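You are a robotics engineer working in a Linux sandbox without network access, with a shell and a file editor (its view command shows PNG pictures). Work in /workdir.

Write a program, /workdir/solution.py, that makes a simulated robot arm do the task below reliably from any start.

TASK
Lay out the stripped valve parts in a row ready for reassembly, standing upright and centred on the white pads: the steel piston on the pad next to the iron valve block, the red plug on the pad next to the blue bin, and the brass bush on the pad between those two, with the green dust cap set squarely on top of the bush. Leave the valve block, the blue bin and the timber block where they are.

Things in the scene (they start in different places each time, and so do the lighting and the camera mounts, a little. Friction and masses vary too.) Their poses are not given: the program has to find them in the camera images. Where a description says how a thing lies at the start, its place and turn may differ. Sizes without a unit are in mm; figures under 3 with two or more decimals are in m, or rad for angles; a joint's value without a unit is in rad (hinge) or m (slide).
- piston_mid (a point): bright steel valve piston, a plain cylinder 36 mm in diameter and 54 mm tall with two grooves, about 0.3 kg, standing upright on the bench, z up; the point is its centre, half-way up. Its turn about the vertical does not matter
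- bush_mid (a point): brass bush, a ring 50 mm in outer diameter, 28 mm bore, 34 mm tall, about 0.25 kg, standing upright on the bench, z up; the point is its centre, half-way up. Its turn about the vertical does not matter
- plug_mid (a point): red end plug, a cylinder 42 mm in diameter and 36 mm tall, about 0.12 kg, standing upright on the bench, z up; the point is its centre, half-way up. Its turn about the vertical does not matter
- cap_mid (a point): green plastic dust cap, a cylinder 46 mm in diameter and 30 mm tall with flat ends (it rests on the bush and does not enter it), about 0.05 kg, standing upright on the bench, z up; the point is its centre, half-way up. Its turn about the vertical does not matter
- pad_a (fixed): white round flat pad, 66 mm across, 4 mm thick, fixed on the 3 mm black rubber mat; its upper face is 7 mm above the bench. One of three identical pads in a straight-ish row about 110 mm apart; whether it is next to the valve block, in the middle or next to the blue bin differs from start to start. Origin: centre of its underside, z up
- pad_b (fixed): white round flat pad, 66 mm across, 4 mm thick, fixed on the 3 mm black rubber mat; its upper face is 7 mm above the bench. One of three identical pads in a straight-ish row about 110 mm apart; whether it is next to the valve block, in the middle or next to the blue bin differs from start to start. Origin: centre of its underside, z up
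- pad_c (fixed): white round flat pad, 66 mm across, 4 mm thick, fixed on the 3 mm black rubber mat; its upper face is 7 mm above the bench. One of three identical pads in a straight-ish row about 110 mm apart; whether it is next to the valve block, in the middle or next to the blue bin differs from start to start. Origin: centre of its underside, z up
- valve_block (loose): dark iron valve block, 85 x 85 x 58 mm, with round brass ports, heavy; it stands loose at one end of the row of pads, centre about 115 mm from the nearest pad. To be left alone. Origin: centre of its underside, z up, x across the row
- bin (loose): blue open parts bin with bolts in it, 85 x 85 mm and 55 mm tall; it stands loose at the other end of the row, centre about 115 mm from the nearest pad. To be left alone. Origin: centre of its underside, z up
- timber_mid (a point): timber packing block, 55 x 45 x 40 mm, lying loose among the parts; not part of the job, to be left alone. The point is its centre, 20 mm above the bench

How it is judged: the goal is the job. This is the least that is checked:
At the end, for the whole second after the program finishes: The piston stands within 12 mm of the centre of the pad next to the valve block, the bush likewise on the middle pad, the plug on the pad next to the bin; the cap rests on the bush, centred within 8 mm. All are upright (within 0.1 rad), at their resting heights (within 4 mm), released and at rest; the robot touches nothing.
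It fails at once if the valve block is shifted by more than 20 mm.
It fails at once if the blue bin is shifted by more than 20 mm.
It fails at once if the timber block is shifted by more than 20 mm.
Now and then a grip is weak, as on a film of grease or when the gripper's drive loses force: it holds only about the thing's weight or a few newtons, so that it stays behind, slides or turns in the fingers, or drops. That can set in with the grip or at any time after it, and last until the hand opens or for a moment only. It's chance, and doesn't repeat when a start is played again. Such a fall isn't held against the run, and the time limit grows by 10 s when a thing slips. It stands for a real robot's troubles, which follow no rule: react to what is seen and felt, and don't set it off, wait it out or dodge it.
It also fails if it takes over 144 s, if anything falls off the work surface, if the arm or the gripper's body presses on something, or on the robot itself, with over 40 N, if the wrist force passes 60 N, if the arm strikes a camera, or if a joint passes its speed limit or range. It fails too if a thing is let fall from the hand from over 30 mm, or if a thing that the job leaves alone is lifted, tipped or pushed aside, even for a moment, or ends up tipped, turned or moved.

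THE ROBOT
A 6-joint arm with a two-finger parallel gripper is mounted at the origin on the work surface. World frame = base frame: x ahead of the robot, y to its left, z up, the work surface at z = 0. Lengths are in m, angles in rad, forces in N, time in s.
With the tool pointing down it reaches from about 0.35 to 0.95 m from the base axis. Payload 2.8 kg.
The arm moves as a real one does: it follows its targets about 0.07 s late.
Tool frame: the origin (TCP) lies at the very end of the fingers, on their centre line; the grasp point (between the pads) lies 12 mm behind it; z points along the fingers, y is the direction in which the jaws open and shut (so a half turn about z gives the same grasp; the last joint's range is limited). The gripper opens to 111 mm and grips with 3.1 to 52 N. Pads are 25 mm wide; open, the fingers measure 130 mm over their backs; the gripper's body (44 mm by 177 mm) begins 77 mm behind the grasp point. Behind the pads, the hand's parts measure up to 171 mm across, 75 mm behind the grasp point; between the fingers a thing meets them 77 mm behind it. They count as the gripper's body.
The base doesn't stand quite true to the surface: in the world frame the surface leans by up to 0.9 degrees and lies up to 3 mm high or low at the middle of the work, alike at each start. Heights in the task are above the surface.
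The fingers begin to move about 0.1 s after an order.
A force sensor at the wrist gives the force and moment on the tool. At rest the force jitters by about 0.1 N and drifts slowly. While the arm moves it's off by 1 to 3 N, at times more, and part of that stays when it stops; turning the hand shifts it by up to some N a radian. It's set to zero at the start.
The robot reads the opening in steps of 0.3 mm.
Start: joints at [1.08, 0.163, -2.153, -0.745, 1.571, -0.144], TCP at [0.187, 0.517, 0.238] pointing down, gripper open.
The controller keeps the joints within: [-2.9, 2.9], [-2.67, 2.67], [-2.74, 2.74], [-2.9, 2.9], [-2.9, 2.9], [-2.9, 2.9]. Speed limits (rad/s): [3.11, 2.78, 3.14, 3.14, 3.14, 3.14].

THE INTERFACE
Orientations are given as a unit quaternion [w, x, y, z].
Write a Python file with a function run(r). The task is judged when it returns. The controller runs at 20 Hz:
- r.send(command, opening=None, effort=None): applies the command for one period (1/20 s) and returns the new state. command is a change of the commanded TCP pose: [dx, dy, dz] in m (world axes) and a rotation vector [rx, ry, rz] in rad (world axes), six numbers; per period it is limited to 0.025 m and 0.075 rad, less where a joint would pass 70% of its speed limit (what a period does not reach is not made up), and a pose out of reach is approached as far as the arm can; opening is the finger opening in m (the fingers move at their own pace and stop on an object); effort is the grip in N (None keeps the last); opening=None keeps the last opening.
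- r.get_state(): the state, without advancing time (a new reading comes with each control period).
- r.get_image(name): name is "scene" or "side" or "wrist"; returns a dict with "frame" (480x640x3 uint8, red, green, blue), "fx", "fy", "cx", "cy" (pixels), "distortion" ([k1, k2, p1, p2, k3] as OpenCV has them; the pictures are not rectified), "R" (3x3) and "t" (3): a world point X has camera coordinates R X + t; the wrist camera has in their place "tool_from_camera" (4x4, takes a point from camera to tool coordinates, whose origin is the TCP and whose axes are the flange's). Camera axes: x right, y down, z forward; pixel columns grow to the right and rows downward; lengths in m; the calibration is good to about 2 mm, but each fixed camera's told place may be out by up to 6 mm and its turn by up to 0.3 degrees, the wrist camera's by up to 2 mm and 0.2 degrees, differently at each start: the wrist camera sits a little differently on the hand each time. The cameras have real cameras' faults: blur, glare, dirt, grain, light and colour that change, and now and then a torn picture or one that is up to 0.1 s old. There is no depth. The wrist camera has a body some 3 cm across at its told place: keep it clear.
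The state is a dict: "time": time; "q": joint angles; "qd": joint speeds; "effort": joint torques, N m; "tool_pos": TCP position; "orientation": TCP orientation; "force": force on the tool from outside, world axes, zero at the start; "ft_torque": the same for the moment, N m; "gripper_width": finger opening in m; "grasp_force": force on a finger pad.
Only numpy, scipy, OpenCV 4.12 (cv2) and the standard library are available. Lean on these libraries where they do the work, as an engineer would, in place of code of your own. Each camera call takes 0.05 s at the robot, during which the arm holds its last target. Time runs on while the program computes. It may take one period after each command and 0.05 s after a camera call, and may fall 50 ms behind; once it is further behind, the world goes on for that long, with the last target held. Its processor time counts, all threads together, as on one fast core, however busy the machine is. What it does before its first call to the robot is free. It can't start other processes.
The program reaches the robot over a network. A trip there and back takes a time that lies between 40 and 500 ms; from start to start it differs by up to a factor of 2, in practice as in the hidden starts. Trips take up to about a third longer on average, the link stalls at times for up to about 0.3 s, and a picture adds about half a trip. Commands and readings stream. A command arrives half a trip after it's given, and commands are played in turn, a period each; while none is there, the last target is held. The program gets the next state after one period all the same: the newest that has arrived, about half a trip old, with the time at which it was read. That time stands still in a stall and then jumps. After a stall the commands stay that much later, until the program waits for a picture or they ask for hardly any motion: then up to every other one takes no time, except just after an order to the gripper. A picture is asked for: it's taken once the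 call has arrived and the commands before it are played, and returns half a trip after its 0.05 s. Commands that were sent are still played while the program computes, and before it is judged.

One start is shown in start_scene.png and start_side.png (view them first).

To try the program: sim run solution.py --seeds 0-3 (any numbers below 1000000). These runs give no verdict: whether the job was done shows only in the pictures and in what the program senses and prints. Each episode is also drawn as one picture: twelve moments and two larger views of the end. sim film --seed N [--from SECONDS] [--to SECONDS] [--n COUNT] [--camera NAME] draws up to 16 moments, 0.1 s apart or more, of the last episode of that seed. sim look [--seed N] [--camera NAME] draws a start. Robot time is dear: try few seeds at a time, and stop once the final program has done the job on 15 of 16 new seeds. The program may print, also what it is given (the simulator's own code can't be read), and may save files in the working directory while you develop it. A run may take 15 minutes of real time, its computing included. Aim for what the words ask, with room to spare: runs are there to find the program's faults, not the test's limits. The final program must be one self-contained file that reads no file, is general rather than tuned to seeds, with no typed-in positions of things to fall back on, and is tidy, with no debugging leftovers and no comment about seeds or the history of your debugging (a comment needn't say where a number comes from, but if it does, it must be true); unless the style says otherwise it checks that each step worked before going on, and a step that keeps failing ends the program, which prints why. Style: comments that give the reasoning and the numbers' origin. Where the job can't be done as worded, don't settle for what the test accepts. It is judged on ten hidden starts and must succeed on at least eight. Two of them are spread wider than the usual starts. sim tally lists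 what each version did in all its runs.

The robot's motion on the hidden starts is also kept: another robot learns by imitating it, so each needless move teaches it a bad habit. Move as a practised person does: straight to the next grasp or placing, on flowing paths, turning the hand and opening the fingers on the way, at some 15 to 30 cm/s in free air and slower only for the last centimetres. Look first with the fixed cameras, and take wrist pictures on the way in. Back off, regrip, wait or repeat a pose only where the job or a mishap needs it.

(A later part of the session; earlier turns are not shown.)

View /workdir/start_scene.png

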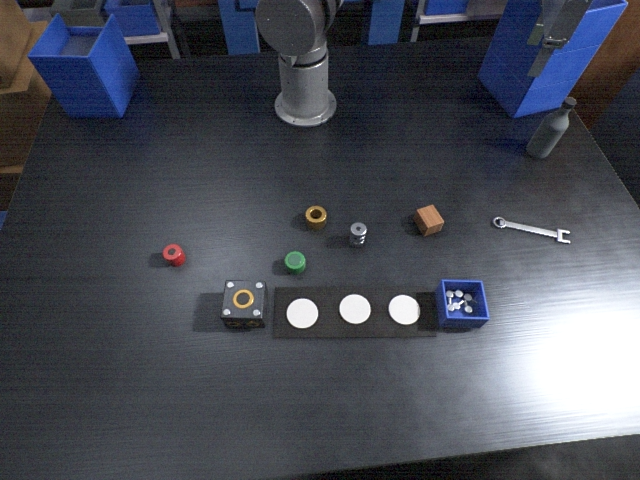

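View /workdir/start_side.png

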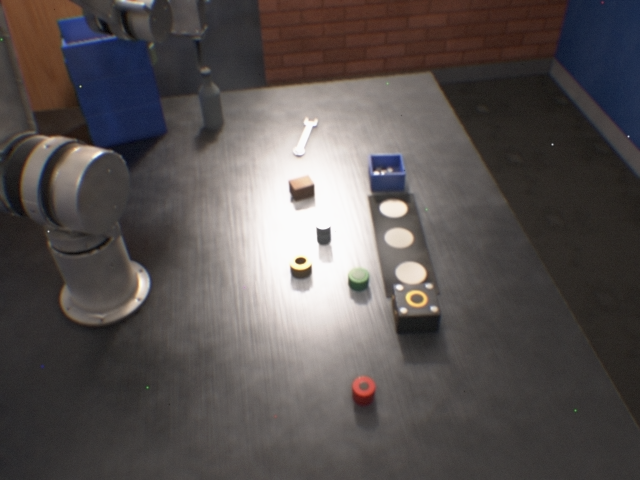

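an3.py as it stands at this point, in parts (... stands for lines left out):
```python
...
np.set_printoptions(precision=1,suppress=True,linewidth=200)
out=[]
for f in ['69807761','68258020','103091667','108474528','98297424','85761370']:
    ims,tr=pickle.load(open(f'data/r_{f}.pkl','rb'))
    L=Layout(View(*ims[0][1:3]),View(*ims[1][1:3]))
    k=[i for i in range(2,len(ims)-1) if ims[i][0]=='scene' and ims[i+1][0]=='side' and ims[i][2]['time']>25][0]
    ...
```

```bash
cd /workdir; cp solution.py v1.py; cat > solution.py <<'E'
"""Lay out the valve parts on the white pads.

The two fixed cameras give a map of the bench.  Each part is then fetched in one sweep: a wrist
picture on the way in corrects the map, the part is carried low, round what stands in its way, and
it is let go once the wrist feels it land.  A part that slips is looked for and fetched again; if
it has fallen over, it is first stood up on a clear patch of bench.

Everything is worked out in the bench frame (z = 0 on the bench, z along its normal), in metres,
radians, newtons and seconds.  Only View and Arm know of the robot's base frame.
"""
import functools
import itertools
from dataclasses import dataclass, field, replace

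import cv2
import numpy as np
from scipy.signal import convolve, windows
from scipy.spatial import ConvexHull
from scipy.spatial.transform import Rotation

# The bench in the base frame is z = z0 + sx * x + sy * y, alike at each start.  The figures come
# from touching it with the fingertips at three places; they amount to a lean of 0.89 degrees.
BENCH_Z0, BENCH_SX, BENCH_SY = -0.0027, 0.0083, -0.0131
BENCH_TURN = Rotation.from_rotvec([BENCH_SY, -BENCH_SX, 0.0])
BENCH_ORIGIN = np.array([0.0, 0.0, BENCH_Z0])

# The row, from the task.
MAT_TOP, PAD_TOP = 0.003, 0.007
PAD_PITCH, END_PITCH = 0.110, 0.115
MAT_BORDER = 0.025      # round the pads, as it shows in the pictures

# The hand, from the task.  Open, the fingers are 111 mm apart and 130 mm over their backs.
FINGER_WIDTH, FINGER_THICKNESS = 0.025, 0.0095
BODY_BEHIND_TCP, BODY_SIZE = 0.087, (0.044, 0.177)
REACH = (0.33, 0.92)    # about the task's 0.35 to 0.95 m, short of the stretched arm

# In practice pictures a true match scored from 0.7 (heavy grain) to 1.5, with a colour cue of 0.35
# or more; a part of another colour had a cue under 0.1.  The mark on a part's top scored 0.25 (the
# cap's, in heavy grain) to 1.4, and 0.1 or less when the part had fallen over.
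MATCHED, COLOUR_SEEN, MARK_SEEN = 0.55, 0.25, 0.18
# The wrist camera places a thing under the hand to about 1 mm, and one 0.2 m away to about 3.5 mm.
CLOSE_ERROR, ERROR_PER_METRE = 0.001, 0.012

PERIOD = 0.05
# Paths are rounded by a half-second Hann window.  That keeps the acceleration under 1.5 m/s^2; at
# 3 m/s^2 the arm was seen to overshoot by 6 mm.
ROUNDING = windows.hann(11)[1:-1] / windows.hann(11).sum()
TRAVEL, LIFT, LOWER, ARRIVE = 0.28, 0.20, 0.15, 0.05    # m/s
# Contact stiffens by some 25 N a millimetre and is acted on 0.2 s late, so a part is landed at a
# speed that overruns by only about a millimetre.
CREEP = 0.006
CORNERING = 0.6         # m/s^2 in a bend, at which the rounding cuts inside it by 2.5 mm
TURN_RATE = 1.0         # rad/s; the controller allows 1.5
TILT_RATE = 0.6         # slower, since a tilt swings the whole wrist

HOVER = 0.085           # fingertips' height for the wrist picture: 27 mm over the valve block
WITHDRAWN = 0.12        # and at the end, some 50 mm over the cap
LOOKOUT = 0.24          # and in a search, for a view over half a metre wide
HEADROOM = 0.028        # over things passed; the rounding takes up to 10 mm of it
SIDE_ROOM = 0.025       # beside a jaw's face: 12 mm for the finger's corner, the rest for error
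GRIP_HEIGHT = 0.008     # fingertips over a part's underside: deep, with room for overshoot
JAW_GAP = 0.011         # either side of a part, several times the wrist camera's error
# Ample for the piston's 3 N, yet a part that lands early slides in the fingers at 15 to 30 N, well
# short of the wrist's limit of 60 N.
GRIP_FORCE = 14.0
TOUCH_FORCE = 4.0       # just above the sensor's 1 to 3 N of error in motion
ON_PAD, ON_BUSH = 0.005, 0.0035     # under half of the 12 and 8 mm that the task allows
TRIES = 5
TIME_LIMIT = 144.0


class JobFailed(Exception):
    """A step failed for good; the message says why."""


def unit(angle):
    return np.array([np.cos(angle), np.sin(angle)])


def as_complex(xy):
    """Points of the plane as complex numbers, so that a turn is a product."""
    return xy[..., 0] + 1j * xy[..., 1]


def as_xy(points):
    return np.stack([points.real, points.imag], axis=-1)


def grid(xs, ys, yaws=(0.0,)):
    return np.stack(np.meshgrid(xs, ys, yaws, indexing="ij"), axis=-1).reshape(-1, 3)


# ------------------------------------------------------------------------------------- shapes

def circle(radius, count=32, centre=0j):
    """Points round a circle, and the outward normal at each."""
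    normals = np.exp(2j * np.pi * np.arange(count) / count)
    return centre + radius * normals, normals


def rectangle(length, width):
    """Points round a rectangle, and the outward normal at each."""
    share = np.linspace(-0.48, 0.48, 8)
    sides = [((across / 2 + 1j * share * span) * 1j ** k, np.full(8, 1j ** k))
             for k, (across, span) in enumerate([(length, width), (width, length)] * 2)]
    return tuple(np.concatenate(column) for column in zip(*sides))


@dataclass
class Shape:
    """A prism over an outline.  Its hue is the angle in the a-b plane of Lab, in degrees."""
    outline: tuple
    height: float
    hue: float = None
    marks: list = field(default_factory=list)   # further edges on its top face

    @property
    def radius(self):
        return np.abs(self.outline[0]).max()

    @property
    def length(self):
        return 2 * self.outline[0].real.max()

    @property
    def width(self):
        return 2 * self.outline[0].imag.max()

    def edges(self, place, turn, base, eye):
        """Short pieces of edge, as (start, its height, end, its height, whether the eye sees it).

        place and turn are columns of complex numbers, with a row for each pose.
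        """
        top, count = base + self.height, len(self.outline[0])
        points, normals = (np.concatenate(c) * turn for c in zip(self.outline, *self.marks))
        points, step = points + place, 0.001j * normals
        yield points, top, points + step, top, True
        if self.height > 0:
            rim, sight = points[:, :count], eye - points[:, :count]
            facing = (normals[:, :count].conj() * sight).real > 0
            yield rim, base, rim + step[:, :count], base, facing
            # The upright edges of the silhouette stand at the extreme bearings from the eye.
            bearing = np.angle(sight / (eye - place))
            sides = np.take_along_axis(rim, np.c_[bearing.argmin(1), bearing.argmax(1)], axis=1)
            for z in np.linspace(base, top, 6)[1:-1]:
                yield sides, z, sides, z + 0.001, True


class LyingCylinder(Shape):
    """A cylinder on its side, with its axis along x."""

    def edges(self, place, turn, base, eye):
        """From above it shows the upper halves of its two rims, and its two flanks."""
        radius, ends = self.width / 2, np.array([-0.5, 0.5]) * self.length

        def point(along, angle):
            return (place + turn * (along + 1j * radius * np.cos(angle)),
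                    base + radius * (1 + np.sin(angle)))

        along, angle, _ = grid(ends, np.linspace(0.3, np.pi - 0.3, 10)).T
        yield *point(along, angle), *point(along, angle + 0.05), True
        along, angle, _ = grid(np.linspace(*0.85 * ends, 12), (0.0, np.pi)).T
        yield *point(along, angle), *point(along + 0.001, angle), True


# Outer sizes are the task's.  Hues and the marks on the top faces were read off pictures.
SHAPES = {
    "piston": Shape(circle(0.018), 0.054, None, [circle(0.0063, 12)]),
    "bush": Shape(circle(0.025), 0.034, 78, [circle(0.014, 20)]),
    "plug": Shape(circle(0.021), 0.036, 28, [circle(0.0085, 12)]),
    "cap": Shape(circle(0.023), 0.030, 147, [circle(0.0155, 12)]),
    "pad": Shape(circle(0.033, 48), 0.0),
    "timber": Shape(rectangle(0.055, 0.045), 0.040, 55),
    "bin": Shape(rectangle(0.085, 0.085), 0.055, 287, [rectangle(0.077, 0.077)]),
    "valve block": Shape(rectangle(0.085, 0.085), 0.058, None,
                         [circle(0.021, 20), circle(0.014, 20)]
                         + [circle(0.007, 8, (0.0295 + 0.0295j) * 1j ** k) for k in range(4)]),
    # The bench that the hand sweeps low over in tilting 45 degrees each way: its camera comes
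    # out to about 0.18 m, and its body is 0.18 m wide.
    "turning room": Shape(rectangle(0.38, 0.21), 0.0),
}
PARTS = ("piston", "bush", "plug", "cap")
LYING = {name: LyingCylinder(rectangle(shape.height, shape.width), shape.width, shape.hue)
         for name, shape in SHAPES.items() if name in PARTS}


@dataclass(eq=False)
class Thing:
    """An entry of the map, or a sighting."""
    name: str
    xy: np.ndarray
    yaw: float = 0.0            # of a fallen part: the way its top end is thought to point
    base: float = 0.0           # height of its underside
    lying: bool = False
    upside_down: bool = False
    seen_close: bool = False    # its place no longer rests on the fixed cameras alone
    error: float = 0.003        # how far out its place is likely to be
    score: float = 0.0          # the evidence on which it was found: View.match and View.cue
    cue: float = 0.0

    @property
    def shape(self):
        return (LYING if self.lying else SHAPES)[self.name]

    @property
    def top(self):
        return self.base + self.shape.height

    @property
    def pose(self):
        return np.r_[self.xy, self.yaw][None]

    @property
    def sure(self):
        return self.score > MATCHED and self.cue > COLOUR_SEEN

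    @property
    def merit(self):
        return self.score * self.cue

    def observe(self, seen, error):
        """Blend in a sighting, weighted by inverse variance; one far off means it has moved."""
        both = np.hypot(self.error, error)
        if np.linalg.norm(seen.xy - self.xy) > 3 * both:
            self.xy, self.error = seen.xy, error
        else:
            self.xy = self.xy + (self.error / both) ** 2 * (seen.xy - self.xy)
            self.error = max(self.error * error / both, CLOSE_ERROR)
        self.yaw, self.seen_close = seen.yaw, True

    def distance(self, xy):
        """Distance of points from its footprint, zero or less inside it."""
        local, shape = as_complex(xy - self.xy) * np.exp(-1j * self.yaw), self.shape
        if np.isclose(shape.radius, shape.width / 2):
            return np.abs(local) - shape.radius
        return np.hypot(np.maximum(np.abs(local.real) - shape.length / 2, 0),
                        np.maximum(np.abs(local.imag) - shape.width / 2, 0))


# ------------------------------------------------------------------------------------- vision

class View:
    """One picture, freed of distortion, with its camera placed in the bench frame."""

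    def __init__(self, image, state):
        k = np.array([[image["fx"], 0, image["cx"]], [0, image["fy"], image["cy"]], [0, 0, 1]])
        frame = cv2.undistort(image["frame"], k, np.asarray(image["distortion"], float))
        self.clear = np.zeros(frame.shape[:2], np.float32)
        self.clear[4:-4, 4:-4] = 1
        if "tool_from_camera" in image:
            mount = np.asarray(image["tool_from_camera"])
            tool = Rotation.from_quat(state["orientation"], scalar_first=True)
            axes = tool.as_matrix() @ mount[:3, :3]
            centre = state["tool_pos"] + tool.apply(mount[:3, 3])
            self._mask_hand(k @ np.linalg.inv(mount)[:3], state["gripper_width"])
        else:
            axes = np.asarray(image["R"]).T
            centre = -axes @ image["t"]
        self.centre = BENCH_TURN.inv().apply(centre - BENCH_ORIGIN)
        self.rays = k @ axes.T @ BENCH_TURN.as_matrix()
        self.lab = cv2.GaussianBlur(cv2.cvtColor(frame, cv2.COLOR_RGB2Lab).astype(np.float32),
                                    (0, 0), 0.8)
        # The bench is grey and fills most of the picture, so the median is the light's colour.
        self.tint = np.median(self.lab[::8, ::8, 1:], axis=(0, 1))
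        self._find_edges()

    def _mask_hand(self, pixels_from_tool, opening):
        """Leave out what the fingers and the gripper's body hide, with 2 mm to spare."""
        x, inner = FINGER_WIDTH / 2 + 0.002, opening / 2 - 0.002
        outer = inner + FINGER_THICKNESS + 0.004
        boxes = [((-x, x), (side * inner, side * outer), (-BODY_BEHIND_TCP, 0.002))
                 for side in (-1, 1)]
        boxes.append(((-BODY_SIZE[0], BODY_SIZE[0] / 2), (-BODY_SIZE[1], BODY_SIZE[1]),
                      (-BODY_BEHIND_TCP,)))
        for box in boxes:
            corners = cv2.perspectiveTransform(grid(*box)[None], pixels_from_tool)
            cv2.fillConvexPoly(self.clear, cv2.convexHull(corners.astype(np.int32)), 0)

    def _find_edges(self):
        """Edge directions as doubled angles, so that light-on-dark counts as dark-on-light.

        Dividing by the gradient energy nearby evens out light and shade.  The picture's median
        energy, which is its grain, keeps flat areas from being blown up into edges.
        """
        gx, gy = (cv2.Sobel(self.lab, cv2.CV_32F, *order, scale=1 / 8)
                  for order in ((1, 0), (0, 1)))
        # Colour edges count double: shadows and glare have none.
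        weights = np.array([[1.0, 2.0, 2.0]], np.float32)
        xx, yy, xy = (cv2.transform(product, weights) for product in (gx * gx, gy * gy, gx * gy))
        energy = xx + yy
        grain = 3 * np.median(energy[::4, ::4]) + 2
        nearby = cv2.blur(energy, (9, 9))
        scale = self.clear / (0.5 * energy + 0.5 * nearby + grain)
        self.edges = cv2.merge([(xx - yy) * scale, 2 * xy * scale, self.clear])
        self.busy = nearby / grain

    def project(self, ground, z):
        """Pixels of points given by their place on the bench and their height, both complex."""
        offset = ground - as_complex(self.centre)
        u, v, w = (row[0] * offset.real + row[1] * offset.imag + row[2] * (z - self.centre[2])
                   for row in self.rays)
        return (u + 1j * v) / np.maximum(w, 1e-3)

    @staticmethod
    def sample(picture, pixels):
        return cv2.remap(picture, pixels.real.astype(np.float32), pixels.imag.astype(np.float32),
                         cv2.INTER_LINEAR)

    def match(self, shape, poses, base):
        """How well the shape's edges lie on the picture's, for each pose (x, y, yaw).

        Returns the scores, about 0 on bare bench and 1 or more for a crisp match, and the share
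        of the edges that is in sight.
        """
        total = in_sight = whole = 0
        for start, start_z, end, end_z, facing in shape.edges(
                as_complex(poses)[:, None], np.exp(1j * poses[:, 2:]), base,
                as_complex(self.centre)):
            pixels = self.project(start, start_z)
            found = self.sample(self.edges, pixels)
            twice = 2 * np.angle(self.project(end, end_z) - pixels).astype(np.float32)
            facing = np.broadcast_to(facing, pixels.shape)
            # The gradient is square to the edge, which in doubled angles is a change of sign.
            agreement = -found[..., 0] * np.cos(twice) - found[..., 1] * np.sin(twice)
            total += (facing * agreement).sum(1)
            in_sight += (facing * found[..., 2]).sum(1)
            whole += facing.sum(1)
        return total / np.maximum(in_sight, 0.7 * whole), in_sight / whole

    def cue(self, shape, poses, base):
        """Cheap evidence from 0 to 1 that the shape stands at each pose.

        It is the strength of the shape's hue there; for a grey shape, edges without colour; and
        for the flat white pad, how much brighter it is than the mat round it.
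        """
        def ring(picture, size):
            spots = as_complex(poses)[:, None] + circle(size * shape.width / 2, 6)[0]
            return self.sample(picture, self.project(spots, base + 0.8 * shape.height))

        inside = ring(self.lab, 0.75)
        if shape.height == 0:
            contrast = inside[..., 0].min(1) - ring(self.lab, 1.3)[..., 0].mean(1)
            return np.tanh(np.maximum(contrast, 0) / 60)
        colour = as_complex(inside[..., 1:] - self.tint)
        strength = np.tanh(np.abs(colour) / 20)
        if shape.hue is None:
            evidence = (1 - strength) * np.tanh(ring(self.busy, 0.75) / 4)
        else:
            off_hue = np.angle(colour * np.exp(-1j * np.radians(shape.hue)))
            evidence = strength * np.exp(-(off_hue / np.radians(28)) ** 2)
        return (evidence * ring(self.clear, 0.75)).mean(1)

    def shows_top(self, part):
        """Whether the mark on a part's top end is there, to within a millimetre."""
        if part.lying:
            return False
        near = (-0.001, 0.0, 0.001)
        mark = Shape(part.shape.marks[0], 0.0)
        return self.match(mark, part.pose + grid(near, near), part.top)[0].max() > MARK_SEEN


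def match(views, thing, poses):
    return np.mean([view.match(thing.shape, poses, thing.base)[0] for view in views], axis=0)


def cue(views, thing, poses):
    return np.mean([view.cue(thing.shape, poses, thing.base) for view in views], axis=0)


def refine(views, thing, span, turn=0.0):
    """Sight a thing within span and turn of its entry, coarse to fine, to a third of a mm."""
    pose = thing.pose[0]
    for step in 0.002, 0.0008, 0.0003:
        shifts = step * np.arange(-np.ceil(span / step), np.ceil(span / step) + 1)
        poses = pose + grid(shifts, shifts, np.linspace(-turn, turn, 7) if turn else (0.0,))
        scores = match(views, thing, poses)
        pose, span, turn = poses[scores.argmax()], step, turn / 3
    return replace(thing, xy=pose[:2], yaw=pose[2], score=scores.max(),
                   cue=cue(views, thing, pose[None])[0])


def search(views, thing, poses, count=2):
    """The best few separate sightings of a thing among the poses, best first."""
    cues = cue(views, thing, poses)
    likely = np.argsort(-cues)[:1200]
    # A lying part may point any way.
    turns = grid([0], [0], np.arange(0, np.pi, np.pi / 12) if thing.lying else [0])
    poses = (poses[likely, None] + turns).reshape(-1, 3)
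    merit = np.maximum(match(views, thing, poses), 0) * np.repeat(cues[likely], len(turns))
    found = []
    for _ in range(count):
        best = poses[merit.argmax()]
        found.append(refine(views, replace(thing, xy=best[:2], yaw=best[2]), 0.004,
                            0.3 * thing.lying))
        merit[np.linalg.norm(poses[:, :2] - best[:2], axis=1) < thing.shape.width / 2] = 0
    return sorted(found, key=lambda seen: -seen.merit)


def align(view, landmarks):
    """Shift a fixed camera so that it agrees with the map; says whether it saw enough for that.

    Its told place and turn are out by up to 6 mm and 0.3 degrees, which from a metre away moves
    everything on the bench by nearly the same centimetre or so.
    """
    fits = [(thing, refine([view], thing, 0.022)) for thing in landmarks]
    shifts = [thing.xy - seen.xy for thing, seen in fits if seen.score > MATCHED]
    if len(shifts) < 2:
        return False
    view.centre[:2] += np.median(shifts, axis=0)
    return True


# ------------------------------------------------------------------------------------- the map

def reachable_poses():
    """A 5 mm grid over the bench ahead of the robot, as far as the hand reaches."""
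    poses = grid(np.arange(0.25, REACH[1], 0.005), np.arange(-0.55, 0.55, 0.005))
    radius = np.abs(as_complex(poses))
    return poses[(radius > REACH[0]) & (radius < REACH[1])]


def find_pads(view):
    """The best three white discs that form a row of about the right pitch."""
    discs = search([view], Thing("pad", None, base=PAD_TOP), reachable_poses(), 5)
    rows = [(a, b, c) for a, b, c in itertools.permutations(discs, 3)
            if a.sure and b.sure and c.sure
            and np.linalg.norm(b.xy - (a.xy + c.xy) / 2) < 0.4 * PAD_PITCH
            and abs(np.linalg.norm(c.xy - a.xy) / 2 - PAD_PITCH) < 0.3 * PAD_PITCH]
    if not rows:
        raise JobFailed("the row of three pads is not to be seen")
    return max(rows, key=lambda row: sum(pad.merit for pad in row))


def find_ends(view, pads):
    """The pads in order from the valve block to the bin, and those two: the blue end is the bin."""
    def beyond(name, row):
        yaw = np.angle(as_complex(row[2].xy - row[0].xy))
        return Thing(name, row[2].xy + END_PITCH * unit(yaw), yaw)

    pads = max(pads, pads[::-1],
               key=lambda row: view.cue(SHAPES["bin"], beyond("bin", row).pose, 0.0)[0])
    ends = []
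    for guess in beyond("valve block", pads[::-1]), beyond("bin", pads):
        # They stand about square to the row; if that doesn't fit, the turn is searched as well.
        seen = refine([view], refine([view], guess, 0.03), 0.004, 0.4)
        if seen.score < MATCHED:
            seen = refine([view], guess, 0.04, 0.6)
        if seen.score < MATCHED:
            raise JobFailed(f"the {guess.name} is not to be seen at the end of the row")
        ends.append(seen)
    return pads, ends


class Layout:
    """Where everything stands, first as the fixed cameras see it."""

    def __init__(self, scene, side):
        # The scene camera looks steeply down on the row, so it is the reference.  The side
        # camera's second line of sight tells a standing part from flat clutter and glare.
        self.pads, ends = find_ends(scene, find_pads(scene))
        views = [scene, side] if align(side, self.pads) else [scene]
        self.things = {end.name: end for end in ends}
        # The plainest colours come first and rule their places out for the rest.
        for name in "cap", "plug", "bush", "timber", "piston":
            seen = self._find_on_bench(views, name)
            if not seen.sure:
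                # One camera's view of it may be blocked or dazzled.
                seen = max((self._find_on_bench([view], name) for view in views),
                           key=lambda thing: thing.merit)
            if not seen.sure:
                raise JobFailed(f"the {name} is not to be seen")
            self.things[name] = seen

    def _find_on_bench(self, views, name):
        poses = reachable_poses()
        for other in self.entries():
            poses = poses[other.distance(poses[:, :2]) > 0.5 * SHAPES[name].radius]
        seen = search(views, Thing(name, None), poses)[0]
        if name == "timber":
            seen = refine(views, refine(views, seen, 0.008, np.pi / 2), 0.002, 0.3)
        return seen

    def entries(self):
        return [*self.pads, *self.things.values()]

    def obstacles(self, part=None):
        return [thing for thing in self.things.values() if thing is not part]

    def seat(self, name):
        """What the part is to stand on."""
        return dict(zip(PARTS, (*self.pads, self.things["bush"])))[name]

    def is_seated(self, part, slack=0.0):
        seat, allowed = self.seat(part.name), ON_BUSH if part.name == "cap" else ON_PAD
        return (np.isclose(part.base, seat.top) and not (part.lying or part.upside_down)
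                and np.linalg.norm(part.xy - seat.xy) < allowed + slack)

    def is_capped(self):
        cap, bush = self.things["cap"], self.things["bush"]
        return cap.base > bush.top - 0.01 and bush.distance(cap.xy) < 0.01

    def support(self, part, xy):
        """Height of what a part would come to rest on at each of the points."""
        height = MAT_TOP * np.any([pad.distance(xy) < MAT_BORDER for pad in self.pads], axis=0)
        for other in self.entries():
            if other.name not in PARTS or other is self.seat(part.name):
                height = np.where(other.distance(xy) <= 0, np.maximum(height, other.top), height)
        return height

    def turning_place(self, part):
        """The nearest place, well within reach, where the hand has room to tilt the part."""
        # The tilt is square to the arm, which keeps its elbow up; nearer in than 0.5 m or
        # further round than 0.45 rad, the hand would come close to the base or the clutter.
        rooms = [Thing("turning room", radius * unit(bearing), bearing + np.pi / 2)
                 for radius in np.arange(0.5, 0.85, 0.02) for bearing in np.linspace(-0.45, 0.45, 19)]
        rooms = [room for room in rooms
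                 if all(room.distance(thing.xy) > thing.shape.radius
                        for thing in self.obstacles(part))
                 and all(pad.distance(room.xy) > MAT_BORDER + 0.05 for pad in self.pads)]
        if not rooms:
            raise JobFailed(f"there is no room to stand the {part.name} up")
        return min(rooms, key=lambda room: np.linalg.norm(room.xy - part.xy))

    def correct(self, view, hand):
        """Update the map from a wrist picture taken at hand (x, y); returns what it shows."""
        # Until the first such picture, the whole map may be out by the scene camera's error.
        span = 0.010 if any(thing.seen_close for thing in self.entries()) else 0.022
        sightings = {}
        for thing in *self.pads, *(self.things[name] for name in PARTS):
            if view.match(thing.shape, thing.pose, thing.base)[1][0] > 0.7:
                seen = refine([view], thing, span, 0.2 * thing.lying)
                if seen.sure:
                    sightings[thing] = seen
        # That error is nearly the same everywhere, so what is seen corrects what is not.
        shifts = [seen.xy - thing.xy for thing, seen in sightings.items() if not thing.seen_close]
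        for thing in self.entries():
            if shifts and not thing.seen_close:
                thing.xy = thing.xy + np.mean(shifts, axis=0)
        for thing, seen in sightings.items():
            thing.observe(seen, CLOSE_ERROR + ERROR_PER_METRE * np.linalg.norm(seen.xy - hand))
        return sightings

    def relocate(self, part, view):
        """Look for a part that has strayed, on whatever it may have landed; says if it is found."""
        poses = reachable_poses()
        poses = poses[self.things["bin"].distance(poses[:, :2]) > 0]
        heights = self.support(part, poses[:, :2])

        def best(lying, bases):
            return max((search([view], replace(part, base=base, lying=lying),
                               poses[heights == base])[0] for base in bases),
                       key=lambda thing: thing.merit)

        bases = np.unique(heights)
        seen = best(False, bases)
        if not (seen.sure and view.shows_top(seen)):
            seen = max(seen, best(True, bases[bases <= PAD_TOP]), key=lambda thing: thing.merit)
        if seen.sure:
            part.lying = seen.lying
            if seen.lying:
                # The picture gives its axis; which end is which is kept from before.
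                part.yaw = seen.yaw + np.pi * (np.cos(seen.yaw - part.yaw) < 0)
            self.strayed(part, seen.xy)
        return seen.sure

    def strayed(self, part, xy):
        """Note that a part has got to about xy by itself, so that the next sighting overrules."""
        part.xy, part.base = xy, float(self.support(part, xy))
        part.seen_close, part.error = True, 0.02


# ------------------------------------------------------------------------------------- motion

def hand_at(xy, z, yaw, tilt=0.0):
    """A pose of the hand.  At yaw 0 the camera is ahead; the tilt is about the jaws' axis."""
    return np.r_[xy, z, yaw, tilt]


def raised(pose, height):
    return pose + [0, 0, height, 0, 0]


def timed_path(start, legs):
    """Poses, one a period, along legs of (end, speed), with the corners rounded."""
    points = np.array([start] + [end for end, _ in legs])
    steps = np.abs(np.diff(points, axis=0))
    durations = np.max([np.linalg.norm(steps[:, :3], axis=1) / [speed for _, speed in legs],
                        steps[:, 3] / TURN_RATE, steps[:, 4] / TILT_RATE], axis=0)
    times = np.r_[0, np.cumsum(durations)]
    margin = (len(ROUNDING) - 1) * PERIOD
    ticks = np.arange(PERIOD - margin, times[-1] + margin + PERIOD, PERIOD)
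    raw = np.column_stack([np.interp(ticks, times, column) for column in points.T])
    return convolve(raw, ROUNDING[:, None], mode="valid", method="direct")


def crossing(start, end, obstacles, radius, headroom, loaded):
    """The way from one pose to another, as a row of poses, and what it costs in metres.

    It rises over whatever comes within radius.  With a load it would rather bow round things,
    because a part that slips tumbles if it falls from high up or on an edge.
    """
    share = np.linspace(0, 1, 41)
    a, b = as_complex(start), as_complex(end)
    # Quadratic Bezier curves, with their middle control points on a grid about the chord.
    ahead, aside, _ = grid([0.5, 0.2, 0.8], np.linspace(-0.2, 0.2, 17)).T
    control = (a + ahead * (b - a) + aside * 1j * np.exp(1j * np.angle(b - a)))[:, None]
    curves = (1 - share) ** 2 * a + 2 * share * (1 - share) * control + share ** 2 * b
    # A stretch out of reach is all but barred.  With a load, one right over a thing counts
    # double and each millimetre of climb counts as three; among equals the straightest wins.
    toll = 1.0 + 50 * ((np.abs(curves) < min(REACH[0] + 0.04, abs(a), abs(b)) - 0.001)
                       | (np.abs(curves) > REACH[1]))
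    needed = np.zeros(curves.shape)
    for thing in obstacles:
        distance = thing.distance(as_xy(curves))
        needed = np.maximum(needed, (thing.top + headroom) * (distance < radius))
        toll += loaded * (distance < radius / 2)
    climb = np.maximum(needed.max(1) - max(start[2], end[2]), 0)
    steps = np.abs(np.diff(curves, axis=1)) + 1e-6
    cost = (steps * toll[:, 1:]).sum(1) + 3 * loaded * climb + 0.01 * np.abs(aside)
    best = cost.argmin()
    share = np.r_[0, np.cumsum(steps[best])] / steps[best].sum()
    way = np.c_[as_xy(curves[best]), start[2:] + share[:, None] * (end[2:] - start[2:])]
    # The shortest way over everything is a string pulled taut: the top of the convex hull.
    heights = np.maximum(way[:, 2], needed[best])
    hull = ConvexHull(np.r_[np.c_[share, heights], [[0, -1], [1, -1]]]).vertices
    corners = np.sort(hull[hull < len(share)])
    way[:, 2] = np.interp(share, share[corners], heights[corners])
    return way, cost[best]


def carrying(part, xy, base, obstacles, yaws=(0.0, 0.0)):
    """The crossing with a part that is to stand at xy on the given height.

    It begins with the fingertips well over the part's top, so that a part that stays behind is
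    not dragged over.  It ends with them just under its top-to-be, so that one that slides down
    from there on is still between the fingers and not beneath them.  The headroom allows for a
    part that has slid right down to the fingertips.
    """
    shape = part.shape
    return crossing(hand_at(part.xy, part.top + 0.015, yaws[0]),
                    hand_at(xy, base + shape.height - 0.002, yaws[1]),
                    obstacles, shape.radius + SIDE_ROOM, shape.height + 0.005, loaded=True)


def legs_along(way):
    """Legs that rise straight to the start of a crossing and follow it, slower in the bends."""
    steps = np.diff(as_complex(way))
    bend = np.abs(np.gradient(np.unwrap(np.angle(steps)))) / (np.abs(steps) + 1e-6)
    speeds = np.clip(np.sqrt(CORNERING / (bend + 1e-6)), TRAVEL / 2, TRAVEL)
    return [(way[0], LIFT), *zip(way[1:], speeds)]


def best_order(layout, hand):
    """The parts in the order that gives the shortest and lowest ways, the cap after the bush."""
    goals = {}
    for name in PARTS:
        part, seat = layout.things[name], layout.seat(name)
        seat = goals.get(seat, seat)
        goals[part] = replace(part, xy=seat.xy, base=seat.top)

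    @functools.cache
    def carry_cost(part, done):
        standing = [goals[thing] if thing in done else thing for thing in layout.obstacles(part)
                    if thing is not layout.seat(part.name)]
        return carrying(part, goals[part].xy, goals[part].base, standing)[1]

    def cost(order):
        starts = [hand] + [goals[part].xy for part in order]
        return sum(np.linalg.norm(part.xy - starts[k]) + carry_cost(part, frozenset(order[:k]))
                   for k, part in enumerate(order))

    orders = (order for order in itertools.permutations(PARTS)
              if order.index("bush") < order.index("cap"))
    return min(([layout.things[name] for name in order] for order in orders), key=cost)


def finger_gap(xy, yaws, opening, obstacles):
    """Room between the fingers and the nearest obstacle, for each yaw of the hand at xy."""
    outline = rectangle(FINGER_WIDTH, opening + 2 * FINGER_THICKNESS)[0]
    points = as_xy(as_complex(xy) + outline * np.exp(1j * np.atleast_1d(yaws))[:, None])
    return np.min([thing.distance(points).min(1) for thing in obstacles], axis=0)


def choose_grip(xy, part, obstacles, yaw_now):
    """Yaw and opening that leave the fingers room at xy, with as little turning as may be."""
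    # Within 2 rad of straight out from the base, the last joint is far from its stops.
    outward = np.angle(as_complex(xy))
    if part.lying:
        yaws = part.yaw + np.pi * np.arange(-3, 4)
    else:
        yaws = np.r_[yaw_now, np.radians(np.arange(-180, 180, 5))]
    yaws = yaws[np.abs(yaws - outward) < 2]
    for gap in JAW_GAP, 0.008, 0.006:
        opening = part.shape.width + 2 * gap
        room = finger_gap(xy, yaws, opening, obstacles)
        # Room counts up to 12 mm, each millimetre as much as half a radian of turning.  With the
        # yaw near zero, the wrist camera faces the row and takes in the pads as well.
        best = np.argmin(-500 * np.minimum(room, 0.012) + np.abs(yaws - yaw_now)
                         + 1.5 * np.maximum(np.abs(yaws) - 0.35, 0))
        if room[best] > gap - 0.002:
            break
    return yaws[best], opening


class Arm:
    """The robot, commanded by poses in the bench frame."""

    def __init__(self, robot):
        self.robot = robot
        self.state = robot.get_state()
        self.attitude = Rotation.from_quat(self.state["orientation"], scalar_first=True)
        ahead = (BENCH_TURN.inv() * self.attitude).apply([1, 0, 0])
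        self.target = hand_at(self.position[:2], self.position[2], np.arctan2(ahead[1], ahead[0]))
        self.last_step, self.opening = np.zeros(5), self.width
        # The hand starts square to the base, not the bench; that is faded out on the first move.
        self.lean = (self.attitude * self._attitude_at(self.target).inv()).as_rotvec()

    @staticmethod
    def _attitude_at(pose):
        return BENCH_TURN * Rotation.from_euler("xyz", [np.pi, pose[4], pose[3]])

    @property
    def position(self):
        return BENCH_TURN.inv().apply(self.state["tool_pos"] - BENCH_ORIGIN)

    @property
    def xy(self):
        return self.target[:2]

    @property
    def yaw(self):
        return self.target[3]

    @property
    def width(self):
        return self.state["gripper_width"]

    def step(self, target, opening=None):
        self.lean *= 0.85
        attitude = Rotation.from_rotvec(self.lean) * self._attitude_at(target)
        self.last_step = target - self.target
        command = np.r_[BENCH_TURN.apply(self.last_step[:3]),
                        (attitude * self.attitude.inv()).as_rotvec()]
        self.target, self.attitude = target, attitude
        if opening is None:
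            self.state = self.robot.send(command)
        else:
            self.opening = opening
            self.state = self.robot.send(command, opening=opening, effort=GRIP_FORCE)

    def path(self, legs):
        return timed_path(self.target, legs)

    def brake(self):
        """Stop in 0.2 s, but stop any descent at once."""
        step = self.last_step.copy()
        step[2] = max(step[2], 0)
        if np.linalg.norm(step) > 0.001:
            for share in 0.75, 0.5, 0.25:
                self.step(self.target + share * step)

    def wait_for(self, condition, seconds):
        for _ in range(round(seconds / PERIOD)):
            if condition():
                return True
            self.step(self.target)
        return False

    def look(self, camera):
        image = self.robot.get_image(camera)
        self.state = self.robot.get_state()
        return View(image, self.state)

    def close_on(self, width, legs, end):
        """Follow the legs, come down to end and grip; says whether that width is then held."""
        path = self.path(legs + [(raised(end, 0.008), LOWER), (end, ARRIVE)])
        rest = self.state["force"][2]
        for left, target in zip(range(len(path), 0, -1), path):
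            # The fingers take 0.25 s to start and cross the gap, so they are ordered that early.
            self.step(target, 0.0 if left == 4 else None)
            if self.state["force"][2] - rest > 3 * TOUCH_FORCE:
                self.step(raised(self.target, 0.005))
                return False
        self.wait_for(lambda: self.width < width - 0.005 or (
            self.width < width + 0.005 and self.state["grasp_force"] > GRIP_FORCE / 2), 1.5)
        return abs(self.width - width) < 0.005

    def land(self, width, legs, end):
        """Follow the legs with a part, then lower it to rest at end.

        Returns "felt", "unfelt" or "lost", and where the fingertips were at that moment.  A weak
        grip can't press hard enough to be felt; the part is down all the same, since the path
        ends 4 mm under its resting height.
        """
        forces, outcome = [], "unfelt"
        for target in self.path(legs + [(raised(end, 0.010), LOWER), (raised(end, 0.001), ARRIVE),
                                        (raised(end, -0.004), CREEP)]):
            self.step(target)
            forces.append(self.state["force"][2])
            if self.width < width - 0.005:
                outcome = "lost"
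                break
            # The sensor's offset wanders, so a touch is a rise over the last 0.6 s.
            if (np.linalg.norm(self.position[:2] - end[:2]) < 0.01 and self.last_step[2] < 0
                    and forces[-1] - np.median(forces[-12:]) > TOUCH_FORCE):
                outcome = "felt"
                break
        position = self.position
        self.brake()
        return outcome, position

    def release(self, opening, ease=0.0):
        held = self.width
        self.step(raised(self.target, ease), opening)
        if not self.wait_for(lambda: self.width > min(held + 0.002, opening - 0.002), 2.0):
            raise JobFailed("the fingers don't open")


# ------------------------------------------------------------------------------------- the job

class Job:
    def __init__(self, robot):
        self.arm = Arm(robot)
        self.layout = self.survey()
        self.order = best_order(self.layout, self.arm.xy)
        self.cap_start = self.layout.things["cap"].xy
        self.placed = []
        self.tries = dict.fromkeys(PARTS, 0)

    def say(self, text):
        print(f"{self.arm.state['time']:5.1f} s  {text}")

    def survey(self):
        """Map the bench, with fresh pictures if one is torn or spoilt."""
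        for _ in range(TRIES):
            try:
                return Layout(self.arm.look("scene"), self.arm.look("side"))
            except JobFailed as error:
                failure = error
        raise failure

    def next_part(self):
        """The first part not yet in place; but a fallen cap goes first if it blocks the bush."""
        part = next((part for part in self.order if part not in self.placed), None)
        cap = self.layout.things["cap"]
        if (part is self.layout.seat("cap") and self.tries["cap"]
                and self.layout.seat("bush").distance(cap.xy) < 0.03):
            return cap
        return part

    def seat_is_ready(self, part):
        return part.name != "cap" or self.layout.seat("cap") in self.placed

    def go_over(self, xy, yaw, opening, height):
        """Rise clear, cross with the hand empty, come down to the height and take a picture."""
        arm, end = self.arm, hand_at(xy, height, yaw)
        # Coming in from above makes the last motion one along the line of sight, where a picture
        # that is 0.1 s old does least harm.
        above = raised(end, min(0.015, 0.2 * np.linalg.norm(xy - arm.xy)))
        way, _ = crossing(arm.target, above, self.layout.obstacles(),
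                          max(opening, arm.width) / 2 + SIDE_ROOM, HEADROOM, loaded=False)
        # The fingers take their new opening on the way, once they are clear of what they left.
        clear = min(way[0, 2], height) - HEADROOM / 2
        for target in arm.path(legs_along(way) + [(end, LOWER)]):
            arm.step(target, opening if target[2] > clear else None)
        arm.step(end, opening)
        return arm.look("wrist")

    def fixed_views(self):
        """Fresh pictures from the fixed cameras, taken only as they are needed."""
        for camera in "scene", "side":
            view = self.arm.look(camera)
            if align(view, self.layout.pads):
                yield view

    def wider_views(self, part):
        """A second wrist picture, the fixed cameras, then all three with the hand higher up."""
        yield self.arm.look("wrist")
        yield from self.fixed_views()
        yield self.go_over(part.xy, self.arm.yaw, self.arm.opening, LOOKOUT)
        yield from self.fixed_views()

    def approach(self, part):
        """Hover over the part and fix its place from the wrist.  Returns what the picture shows."""
        arm, layout, tried = self.arm, self.layout, self.tries[part.name] > 0
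        for _ in range(TRIES):
            yaw, opening = choose_grip(part.xy, part, layout.obstacles(part), arm.yaw)
            view = self.go_over(part.xy, yaw, opening, max(HOVER, part.top + HEADROOM))
            sightings = layout.correct(view, arm.xy)
            # Once it has been handled, only the mark on its top shows that it still stands right.
            if part not in sightings or (tried and not view.shows_top(sightings[part])):
                if layout.relocate(part, view):
                    sightings = layout.correct(view, arm.xy)
            if part not in sightings:
                if not any(layout.relocate(part, wider) for wider in self.wider_views(part)):
                    raise JobFailed(f"the {part.name} is nowhere to be seen within reach")
            elif np.linalg.norm(part.xy - arm.xy) < 0.03:
                part.upside_down = tried and not part.lying and not view.shows_top(sightings[part])
                return sightings
        raise JobFailed(f"the wrist camera can't get a fix on the {part.name}")

    def check(self, part, sightings):
        """See that a part that was let go stands on its seat; if not, it is to be done again."""
        if part.name == "bush" and self.layout.is_capped():
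            return True     # hidden now, but it was checked before the cap came
        seen = sightings.get(part)
        if seen is None:
            fits = (refine([view], part, 0.014) for view in self.fixed_views())
            seen = next((fit for fit in fits if fit.sure), None)
        # The slack is for the error of a sighting from afar.
        if seen is not None and self.layout.is_seated(seen, slack=0.002):
            offset = np.linalg.norm(seen.xy - self.layout.seat(part.name).xy)
            self.say(f"{part.name} seen in place, {offset * 1000:.1f} mm off centre")
            return True
        self.say(f"{part.name} is not seen in place")
        self.layout.strayed(part, part.xy if seen is None else seen.xy)
        self.placed.remove(part)
        return False

    def grip(self, part, legs, end):
        """Grip the part at end; if that fails, open again so that it is looked for afresh."""
        opening = self.arm.opening
        if self.arm.close_on(part.shape.width, legs, end):
            return True
        self.say(f"no grip on the {part.name}")
        self.arm.release(opening)
        self.layout.strayed(part, part.xy)
        return False

    def pick(self, part):
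        """Come down round the part from the hover and grip it."""
        arm, obstacles = self.arm, self.layout.obstacles(part)
        if part is self.layout.things["cap"] and self.layout.is_capped():
            obstacles.remove(self.layout.seat("cap"))
        yaw, opening = choose_grip(part.xy, part, obstacles, arm.yaw)
        beside = [thing for thing in obstacles if thing.top > part.base + GRIP_HEIGHT / 2]
        if beside and finger_gap(part.xy, yaw, opening, beside)[0] < 0.002:
            raise JobFailed(f"there is no room for the fingers round the {part.name}")
        if opening != arm.opening:
            arm.step(arm.target, opening)
        by_pad = finger_gap(part.xy, yaw, opening, self.layout.pads)[0] < MAT_BORDER
        end = hand_at(part.xy, max(part.base + GRIP_HEIGHT, by_pad * (PAD_TOP + 0.005)), yaw)
        # The sideways correction is over before the fingertips are down among the things.
        return self.grip(part, [(hand_at(part.xy, arm.target[2] - 0.008, yaw), 2 * ARRIVE)], end)

    def set_down(self, part, legs, end, opening):
        """Land the held part at end and let go; if it is lost on the way, note where."""
        start = self.arm.xy
        outcome, position = self.arm.land(part.shape.width, legs, end)
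        if outcome == "lost":
            self.say(f"{part.name} slipped out of the fingers")
            # If it topples, it does so forward, so that its top points the way it was going.
            part.yaw = np.angle(as_complex(self.arm.xy - start))
            self.layout.strayed(part, position[:2])
            return False
        self.say(f"{part.name} set down, {outcome}, "
                 f"{(position[2] - end[2]) * 1000:+.1f} mm from the expected height")
        # Taking back the overrun stops the arm from creeping sideways under the pressure.
        self.arm.release(opening, 0.0015 if outcome == "felt" else 0.0)
        return True

    def carry(self, part, xy, base, yaw=None):
        """Carry the held part to rest at xy on the given height; says whether it got there."""
        arm = self.arm
        obstacles = [thing for thing in self.layout.obstacles(part) if thing.distance(xy) > 0]
        if yaw is None:
            yaw, opening = choose_grip(xy, part, obstacles, arm.yaw)
        else:
            opening = part.shape.width + 2 * JAW_GAP
        turn = yaw - arm.yaw
        way, _ = carrying(part, xy, base, obstacles, (arm.yaw, yaw))
        end = hand_at(xy, base + arm.position[2] - part.base, yaw)
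        if not self.set_down(part, legs_along(way), end, opening):
            return False
        # The jaws centre the part, so the hand knows its place better than any camera.
        part.xy, part.base, part.error = arm.position[:2], base, CLOSE_ERROR
        part.yaw += turn
        return True

    def quarter_turn(self, part, way):
        """Turn the part between the open fingers end over end, by a right angle.

        The hand grips it tilted 45 degrees one way and sets it down tilted 45 degrees the other.
        With way = 1, the side toward the wrist camera comes up.
        """
        xy, yaw = part.xy, self.arm.yaw

        def holding(centre, tilt):
            # With the fingertips 4 mm past the centre, their corners reach 12 mm below it; the
            # lowest centre, the standing cap's, is 15 mm up.
            return hand_at(xy - 0.004 * np.sin(tilt) * unit(yaw), centre - 0.004 * np.cos(tilt),
                           yaw, tilt)

        tilt, turned = way * np.pi / 4, replace(part, lying=not part.lying)
        swing = np.hypot(part.shape.length, part.shape.height) / 2 + 0.015
        if not self.grip(part, [(holding(swing, self.arm.target[4]), LOWER),
                                (holding(swing, tilt), LOWER)], holding(part.top / 2, tilt)):
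            return False
        if not self.set_down(part, [(holding(swing, tilt), LOWER), (holding(swing, -tilt), LOWER)],
                             holding(turned.top / 2, -tilt), part.shape.width + 2 * JAW_GAP):
            return False
        part.lying = turned.lying
        return True

    def stand_up(self, part):
        """Take the held, fallen part to a clear place and turn it upright there."""
        arm, room = self.arm, self.layout.turning_place(part)
        self.say(f"{part.name} is {'on its side' if part.lying else 'upside down'}")
        yaw = min(room.yaw, room.yaw - np.pi, key=lambda yaw: abs(yaw - arm.yaw))
        if not self.carry(part, room.xy, 0.0, yaw):
            return
        # Should its top be at the other end after all, the next look finds it upside down.
        way = 1 if np.cos(part.yaw - yaw) > 0 else -1
        for _ in range(1 if part.lying else 2):
            if not self.quarter_turn(part, way):
                break
        for target in arm.path([(raised(arm.target, 0.02), LIFT),
                                (hand_at(part.xy, HOVER, yaw), LIFT)]):
            arm.step(target)
        self.layout.strayed(part, part.xy)

    def move(self, part):
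        """Take the part under the hand to its seat; says whether it was let go there."""
        self.tries[part.name] += 1
        if self.tries[part.name] > TRIES:
            raise JobFailed(f"the {part.name} is not in place after {TRIES} tries")
        if self.arm.state["time"] > TIME_LIMIT - 10:
            raise JobFailed("there is no time for another try")
        if not self.pick(part):
            return False
        if part.lying or part.upside_down:
            self.stand_up(part)
        elif self.seat_is_ready(part):
            seat = self.layout.seat(part.name)
            return self.carry(part, seat.xy, seat.top)
        else:
            # The bush has to be set right first, so the cap waits where it came from.
            self.carry(part, self.cap_start, 0.0)
        return False

    def run(self):
        arm, layout = self.arm, self.layout
        unchecked = []
        while unchecked or len(self.placed) < len(PARTS):
            # A placing is checked in the pictures taken on the way in to the next part, or after
            # the last one from where the hand has withdrawn to.
            part = self.next_part()
            if part is None:
                view = self.go_over(arm.xy, arm.yaw, arm.opening, WITHDRAWN)
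                sightings = layout.correct(view, arm.xy)
            else:
                sightings = self.approach(part)
                if self.tries[part.name]:
                    # It has had a mishap, and may have knocked a part that was in place.
                    unchecked += [done for done in self.placed
                                  if done not in unchecked and done.distance(part.xy) < 0.1]
            results, unchecked = [self.check(done, sightings) for done in unchecked], []
            if part is None or not all(results):
                continue
            if layout.is_seated(part) and self.seat_is_ready(part):
                self.say(f"{part.name} is found to be in place")
                self.placed.append(part)
            elif self.move(part):
                self.placed.append(part)
                unchecked = [part]
        self.say("done")


def run(r):
    cv2.setNumThreads(1)
    try:
        Job(r).run()
    except JobFailed as error:
        print(f"Stopped: {error}.")
E
python3 t1.py | cut -c1-190
cat > an6.py <<'E'
import sys,pickle,glob,copy,time
from solution import *
cv2.setNumThreads(1)
np.set_printoptions(precision=0,suppress=True,linewidth=200)
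for f,q,t0 in [('88657305','piston',6),('74757857','piston',28),('94227463','piston',34),('100254004','piston',30),('82893856','plug',7),('73169505','plug',6),('100254004','plug',13)]:
    ims,tr=pickle.load(open(f'data/r_{f}.pkl','rb'))
    L=Layout(View(*ims[0][1:3]),View(*ims[1][1:3])); print(f,q)
    for n,im,s,_ in [i for i in ims[2:] if i[2]['time']>t0][:6]:
        v=View(im,s); M=copy.deepcopy(L); p=M.things[q]; t=time.process_time(); ok=M.relocate(p,v); t=time.process_time()-t
        r=refine([v],p,0.004,0.2*p.lying)
        print('   ',n,'%.1f'%s['time'],ok and ('lying' if p.lying else 'up',str(p.xy*1e3),'yaw %.0f s%.2f c%.2f'%(np.degrees(p.yaw),r.score,r.cue),bool(v.shows_top(r))),'%.2fs'%t, M.turning_place(p).xy*1e3 if ok else '')
E
python3 an6.py
```

```text
0.74 pad 1.46/0.97 pad 1.41/0.99 pad 1.44/0.99 val 0.91/0.72 bin 0.92/0.87 cap 1.03/0.91 plu 1.15/0.93 bus 1.10/0.69 tim 0.96/0.49 pis 1.04/0.85 rep 0.3 | 17/54 17/45 17/17 17/18 
0.72 pad 1.48/0.99 pad 1.51/0.99 pad 1.50/0.98 val 0.96/0.85 bin 0.87/0.73 cap 0.95/0.92 plu 1.11/0.96 bus 0.99/0.78 tim 0.94/0.80 pis 0.84/0.80 rep 1.4 | 17/19 17/85 17/20 17/31 
0.73 pad 1.53/0.98 pad 1.52/0.98 pad 1.50/0.98 val 0.85/0.93 bin 0.89/0.69 cap 1.03/0.89 plu 1.14/0.98 bus 1.00/0.86 tim 1.04/0.88 pis 0.82/0.84 rep 0.2 | 17/98 17/202 17/35 20/13 
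0.78 pad 1.48/0.99 pad 1.43/0.99 pad 1.44/0.99 val 1.01/0.82 bin 0.95/0.88 cap 0.77/0.53 plu 0.99/0.74 bus 1.04/0.62 tim 0.86/0.73 pis 1.06/0.72 rep 0.3 | 17/13 17/17 17/28 17/16 
0.74 pad 1.14/0.97 pad 1.20/0.97 pad 1.15/0.97 val 0.73/0.48 bin 0.76/0.78 cap 0.91/0.88 plu 0.96/0.92 bus 1.05/0.37 tim 0.85/0.53 pis 0.88/0.79 rep 2.4 | 17/50 17/53 17/63 17/50 
0.78 pad 1.28/0.99 pad 1.29/0.98 pad 1.33/0.99 val 0.83/0.62 bin 0.79/0.94 cap 0.99/0.95 plu 0.93/0.87 bus 1.04/0.50 tim 0.86/0.66 pis 0.82/0.83 rep 0.8 | 17/108 17/49 17/63 17/159 
0.77 pad 1.43/0.99 pad 1.39/0.98 pad 1.43/0.99 val 1.00/0.91 bin 0.91/0.64 cap 0.97/0.91 plu 1.18/0.94 bus 1.13/0.78 tim 1.02/0.56 pis 0.96/0.78 rep 0.3 | 17/50 17/52 17/47 17/17 
0.71 pad 1.43/0.93 pad 1.42/0.83 pad 1.38/0.80 val 1.00/0.91 bin 0.93/0.58 cap 0.99/0.84 plu 1.10/0.94 bus 1.08/0.78 tim 0.83/0.63 pis 0.93/0.77 rep 0.5 | 17/46 17/50 17/55 17/68 
0.72 pad 1.44/0.97 pad 1.43/0.96 pad 1.40/0.98 val 1.01/0.96 bin 0.91/0.46 cap 0.96/0.89 plu 1.02/0.94 bus 1.12/0.66 tim 0.86/0.52 pis 1.00/0.84 rep 0.4 | 17/33 17/40 17/20 17/93 
0.80 pad 1.53/0.96 pad 1.55/0.99 pad 1.53/0.99 val 1.00/0.87 bin 0.92/0.72 cap 1.03/0.88 plu 0.98/0.72 bus 0.92/0.68 tim 0.87/0.62 pis 1.01/0.66 rep 0.0 | 17/18 17/15 17/16 17/19 
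0.82 pad 1.53/0.99 pad 1.52/0.99 pad 1.51/0.97 val 1.01/0.95 bin 0.91/0.57 cap 0.97/0.87 plu 1.00/0.71 bus 1.00/0.70 tim 0.96/0.69 pis 1.04/0.76 rep 0.4 | 17/63 17/78 17/18 17/68 
0.82 pad 1.53/1.00 pad 1.54/0.99 pad 1.51/0.99 val 0.96/0.90 bin 0.95/0.68 cap 0.85/0.76 plu 1.02/0.78 bus 1.10/0.95 tim 0.88/0.74 pis 0.96/0.91 rep 0.2 | 17/38 17/44 17/50 17/50 
0.80 pad 1.54/0.99 pad 1.54/0.99 pad 1.51/0.99 val 0.96/0.91 bin 0.90/0.74 cap 0.91/0.75 plu 0.96/0.69 bus 1.14/0.85 tim 0.87/0.56 pis 1.05/0.79 rep 0.1 | 17/31 17/48 17/64 17/12 
0.75 pad 1.52/1.00 pad 1.50/1.00 pad 1.50/0.99 val 1.04/0.90 bin 0.90/0.64 cap 0.96/0.88 plu 1.10/0.97 bus 1.15/0.81 tim 0.93/0.82 pis 1.01/0.82 rep 0.0 | 17/25 17/22 17/50 17/22 
0.78 pad 1.52/0.99 pad 1.50/0.99 pad 1.49/0.99 val 0.97/0.96 bin 0.94/0.62 cap 1.03/0.94 plu 0.94/0.86 bus 1.14/0.80 tim 0.89/0.63 pis 1.01/0.86 rep 0.4 | 17/42 17/84 17/60 17/40 
0.74 pad 1.53/0.97 pad 1.55/0.97 pad 1.54/0.97 val 0.90/0.87 bin 0.85/0.55 cap 0.90/0.66 plu 1.05/0.88 bus 1.02/0.56 tim 0.89/0.64 pis 0.93/0.85 rep 0.1 | 17/89 17/27 17/67 17/69 
0.73 pad 1.50/0.95 pad 1.52/0.94 pad 1.49/0.97 val 0.94/0.92 bin 0.95/0.89 cap 0.93/0.88 plu 1.15/0.98 bus 1.10/0.90 tim 1.01/0.90 pis 0.97/0.93 rep 0.0 | 17/57 17/53 17/53 17/136 
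0.73 pad 1.48/0.99 pad 1.48/0.99 pad 1.51/0.99 val 0.96/0.86 bin 0.96/0.91 cap 0.85/0.65 plu 1.00/0.83 bus 1.10/0.91 tim 0.92/0.73 pis 0.82/0.89 rep 0.7 | 17/92 17/14 17/94 17/96 
0.75 pad 1.49/0.99 pad 1.50/0.99 pad 1.47/0.99 val 1.02/0.81 bin 0.87/0.81 cap 0.95/0.84 plu 0.95/0.70 bus 1.03/0.73 tim 0.88/0.83 pis 1.08/0.70 rep 0.3 | 17/31 17/161 17/75 17/31 
0.76 pad 1.48/0.99 pad 1.50/0.99 pad 1.48/1.00 val 0.97/0.86 bin 0.77/0.65 cap 0.94/0.92 plu 1.11/0.96 bus 1.03/0.85 tim 0.81/0.71 pis 0.94/0.83 rep 0.3 | 17/42 17/79 17/87 -5/12 
88657305 piston
    wrist 6.9 ('lying', '[524. 365.]', 'yaw 90 s0.71 c0.60', False) 0.51s [756. 365.]
    wrist 7.2 ('lying', '[524. 362.]', 'yaw 271 s0.72 c0.66', False) 0.46s [756. 365.]
    scene 7.5 ('lying', '[635. -71.]', 'yaw 278 s0.64 c0.86', False) 0.41s [ 725. -147.]
    side 7.8 ('lying', '[564. 293.]', 'yaw 81 s0.80 c0.90', False) 0.38s [756. 365.]
    wrist 9.9 ('lying', '[521. 189.]', 'yaw 292 s0.60 c0.93', False) 0.46s [756. 365.]
    scene 10.2 ('lying', '[536. 509.]', 'yaw 82 s0.57 c0.92', False) 0.40s [756. 365.]
74757857 piston
    wrist 29.1 False 0.40s 
    wrist 29.4 ('lying', '[490. -74.]', 'yaw 70 s0.88 c0.68', False) 0.40s [ 732. -111.]
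    scene 29.7 ('lying', '[493. -74.]', 'yaw 71 s0.76 c0.88', False) 0.36s [ 732. -111.]
    side 29.9 ('lying', '[282. 325.]', 'yaw 301 s0.80 c0.87', False) 0.39s [756. 365.]
    wrist 32.1 ('lying', '[490. -74.]', 'yaw 70 s0.97 c0.83', False) 0.41s [ 732. -111.]
    scene 32.4 ('lying', '[492. -74.]', 'yaw 71 s0.76 c0.88', False) 0.41s [ 732. -111.]
94227463 piston
    wrist 35.1 False 0.51s 
    wrist 35.4 False 0.43s 
    scene 35.6 ('lying', '[ 264. -317.]', 'yaw 291 s0.72 c0.87', False) 0.38s [ 702. -339.]
    side 35.9 ('lying', '[276. 307.]', 'yaw 299 s0.79 c0.89', False) 0.40s [684. 331.]
    wrist 37.5 False 0.41s 
    scene 37.8 ('lying', '[ 450. -135.]', 'yaw 284 s0.66 c0.90', False) 0.36s [ 756. -193.]
100254004 piston
    wrist 31.1 False 0.49s 
    wrist 31.4 ('lying', '[548. 199.]', 'yaw 11 s0.74 c0.91', False) 0.49s [740.   0.]
    scene 31.8 ('lying', '[543. 222.]', 'yaw 10 s0.80 c0.85', False) 0.41s [740.   0.]
    side 32.0 ('lying', '[592. 350.]', 'yaw 272 s0.88 c0.92', False) 0.41s [836.  84.]
    wrist 33.6 ('lying', '[507. 478.]', 'yaw 74 s0.58 c0.73', False) 0.48s [836.  84.]
    scene 33.9 ('lying', '[535. 276.]', 'yaw 8 s0.83 c0.81', False) 0.42s [740.   0.]
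82893856 plug
    wrist 7.3 ('lying', '[779.  92.]', 'yaw 344 s0.82 c0.99', False) 0.43s [840.   0.]
    wrist 7.6 ('lying', '[825.  81.]', 'yaw 74 s1.02 c0.99', False) 0.51s [840.   0.]
    scene 7.9 ('lying', '[867.  64.]', 'yaw 73 s1.10 c0.98', False) 0.47s [840.   0.]
    wrist 9.4 False 0.49s 
    wrist 9.7 False 0.47s 
    scene 10.0 False 0.39s 
73169505 plug
    wrist 7.2 ('lying', '[559. 162.]', 'yaw 323 s0.87 c0.61', False) 0.43s [796.  80.]
    wrist 7.5 ('lying', '[559. 162.]', 'yaw 323 s0.88 c0.61', False) 0.44s [796.  80.]
    scene 7.8 False 0.38s 
    side 8.1 ('lying', '[571. 162.]', 'yaw 286 s0.64 c0.45', False) 0.44s [796.  80.]
    wrist 9.5 ('lying', '[559. 161.]', 'yaw 323 s1.11 c0.96', False) 0.41s [796.  80.]
    scene 9.8 ('lying', '[561. 165.]', 'yaw 326 s1.00 c0.97', False) 0.44s [796.  80.]
100254004 plug
    wrist 13.4 ('up', '[556. -39.]', 'yaw 0 s0.73 c0.85', False) 0.42s [739. -37.]
    wrist 14.8 ('up', '[557. -38.]', 'yaw 0 s0.75 c0.97', False) 0.42s [739. -37.]
    wrist 20.7 False 0.41s 
    scene 21.1 ('up', '[585. -68.]', 'yaw 0 s0.82 c0.97', False) 0.40s [739. -37.]
    wrist 27.0 ('up', '[591. -70.]', 'yaw 0 s0.86 c0.96', False) 0.40s [739. -37.]
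    scene 27.2 ('up', '[585. -67.]', 'yaw 0 s0.73 c0.97', False) 0.44s [739. -37.]
```

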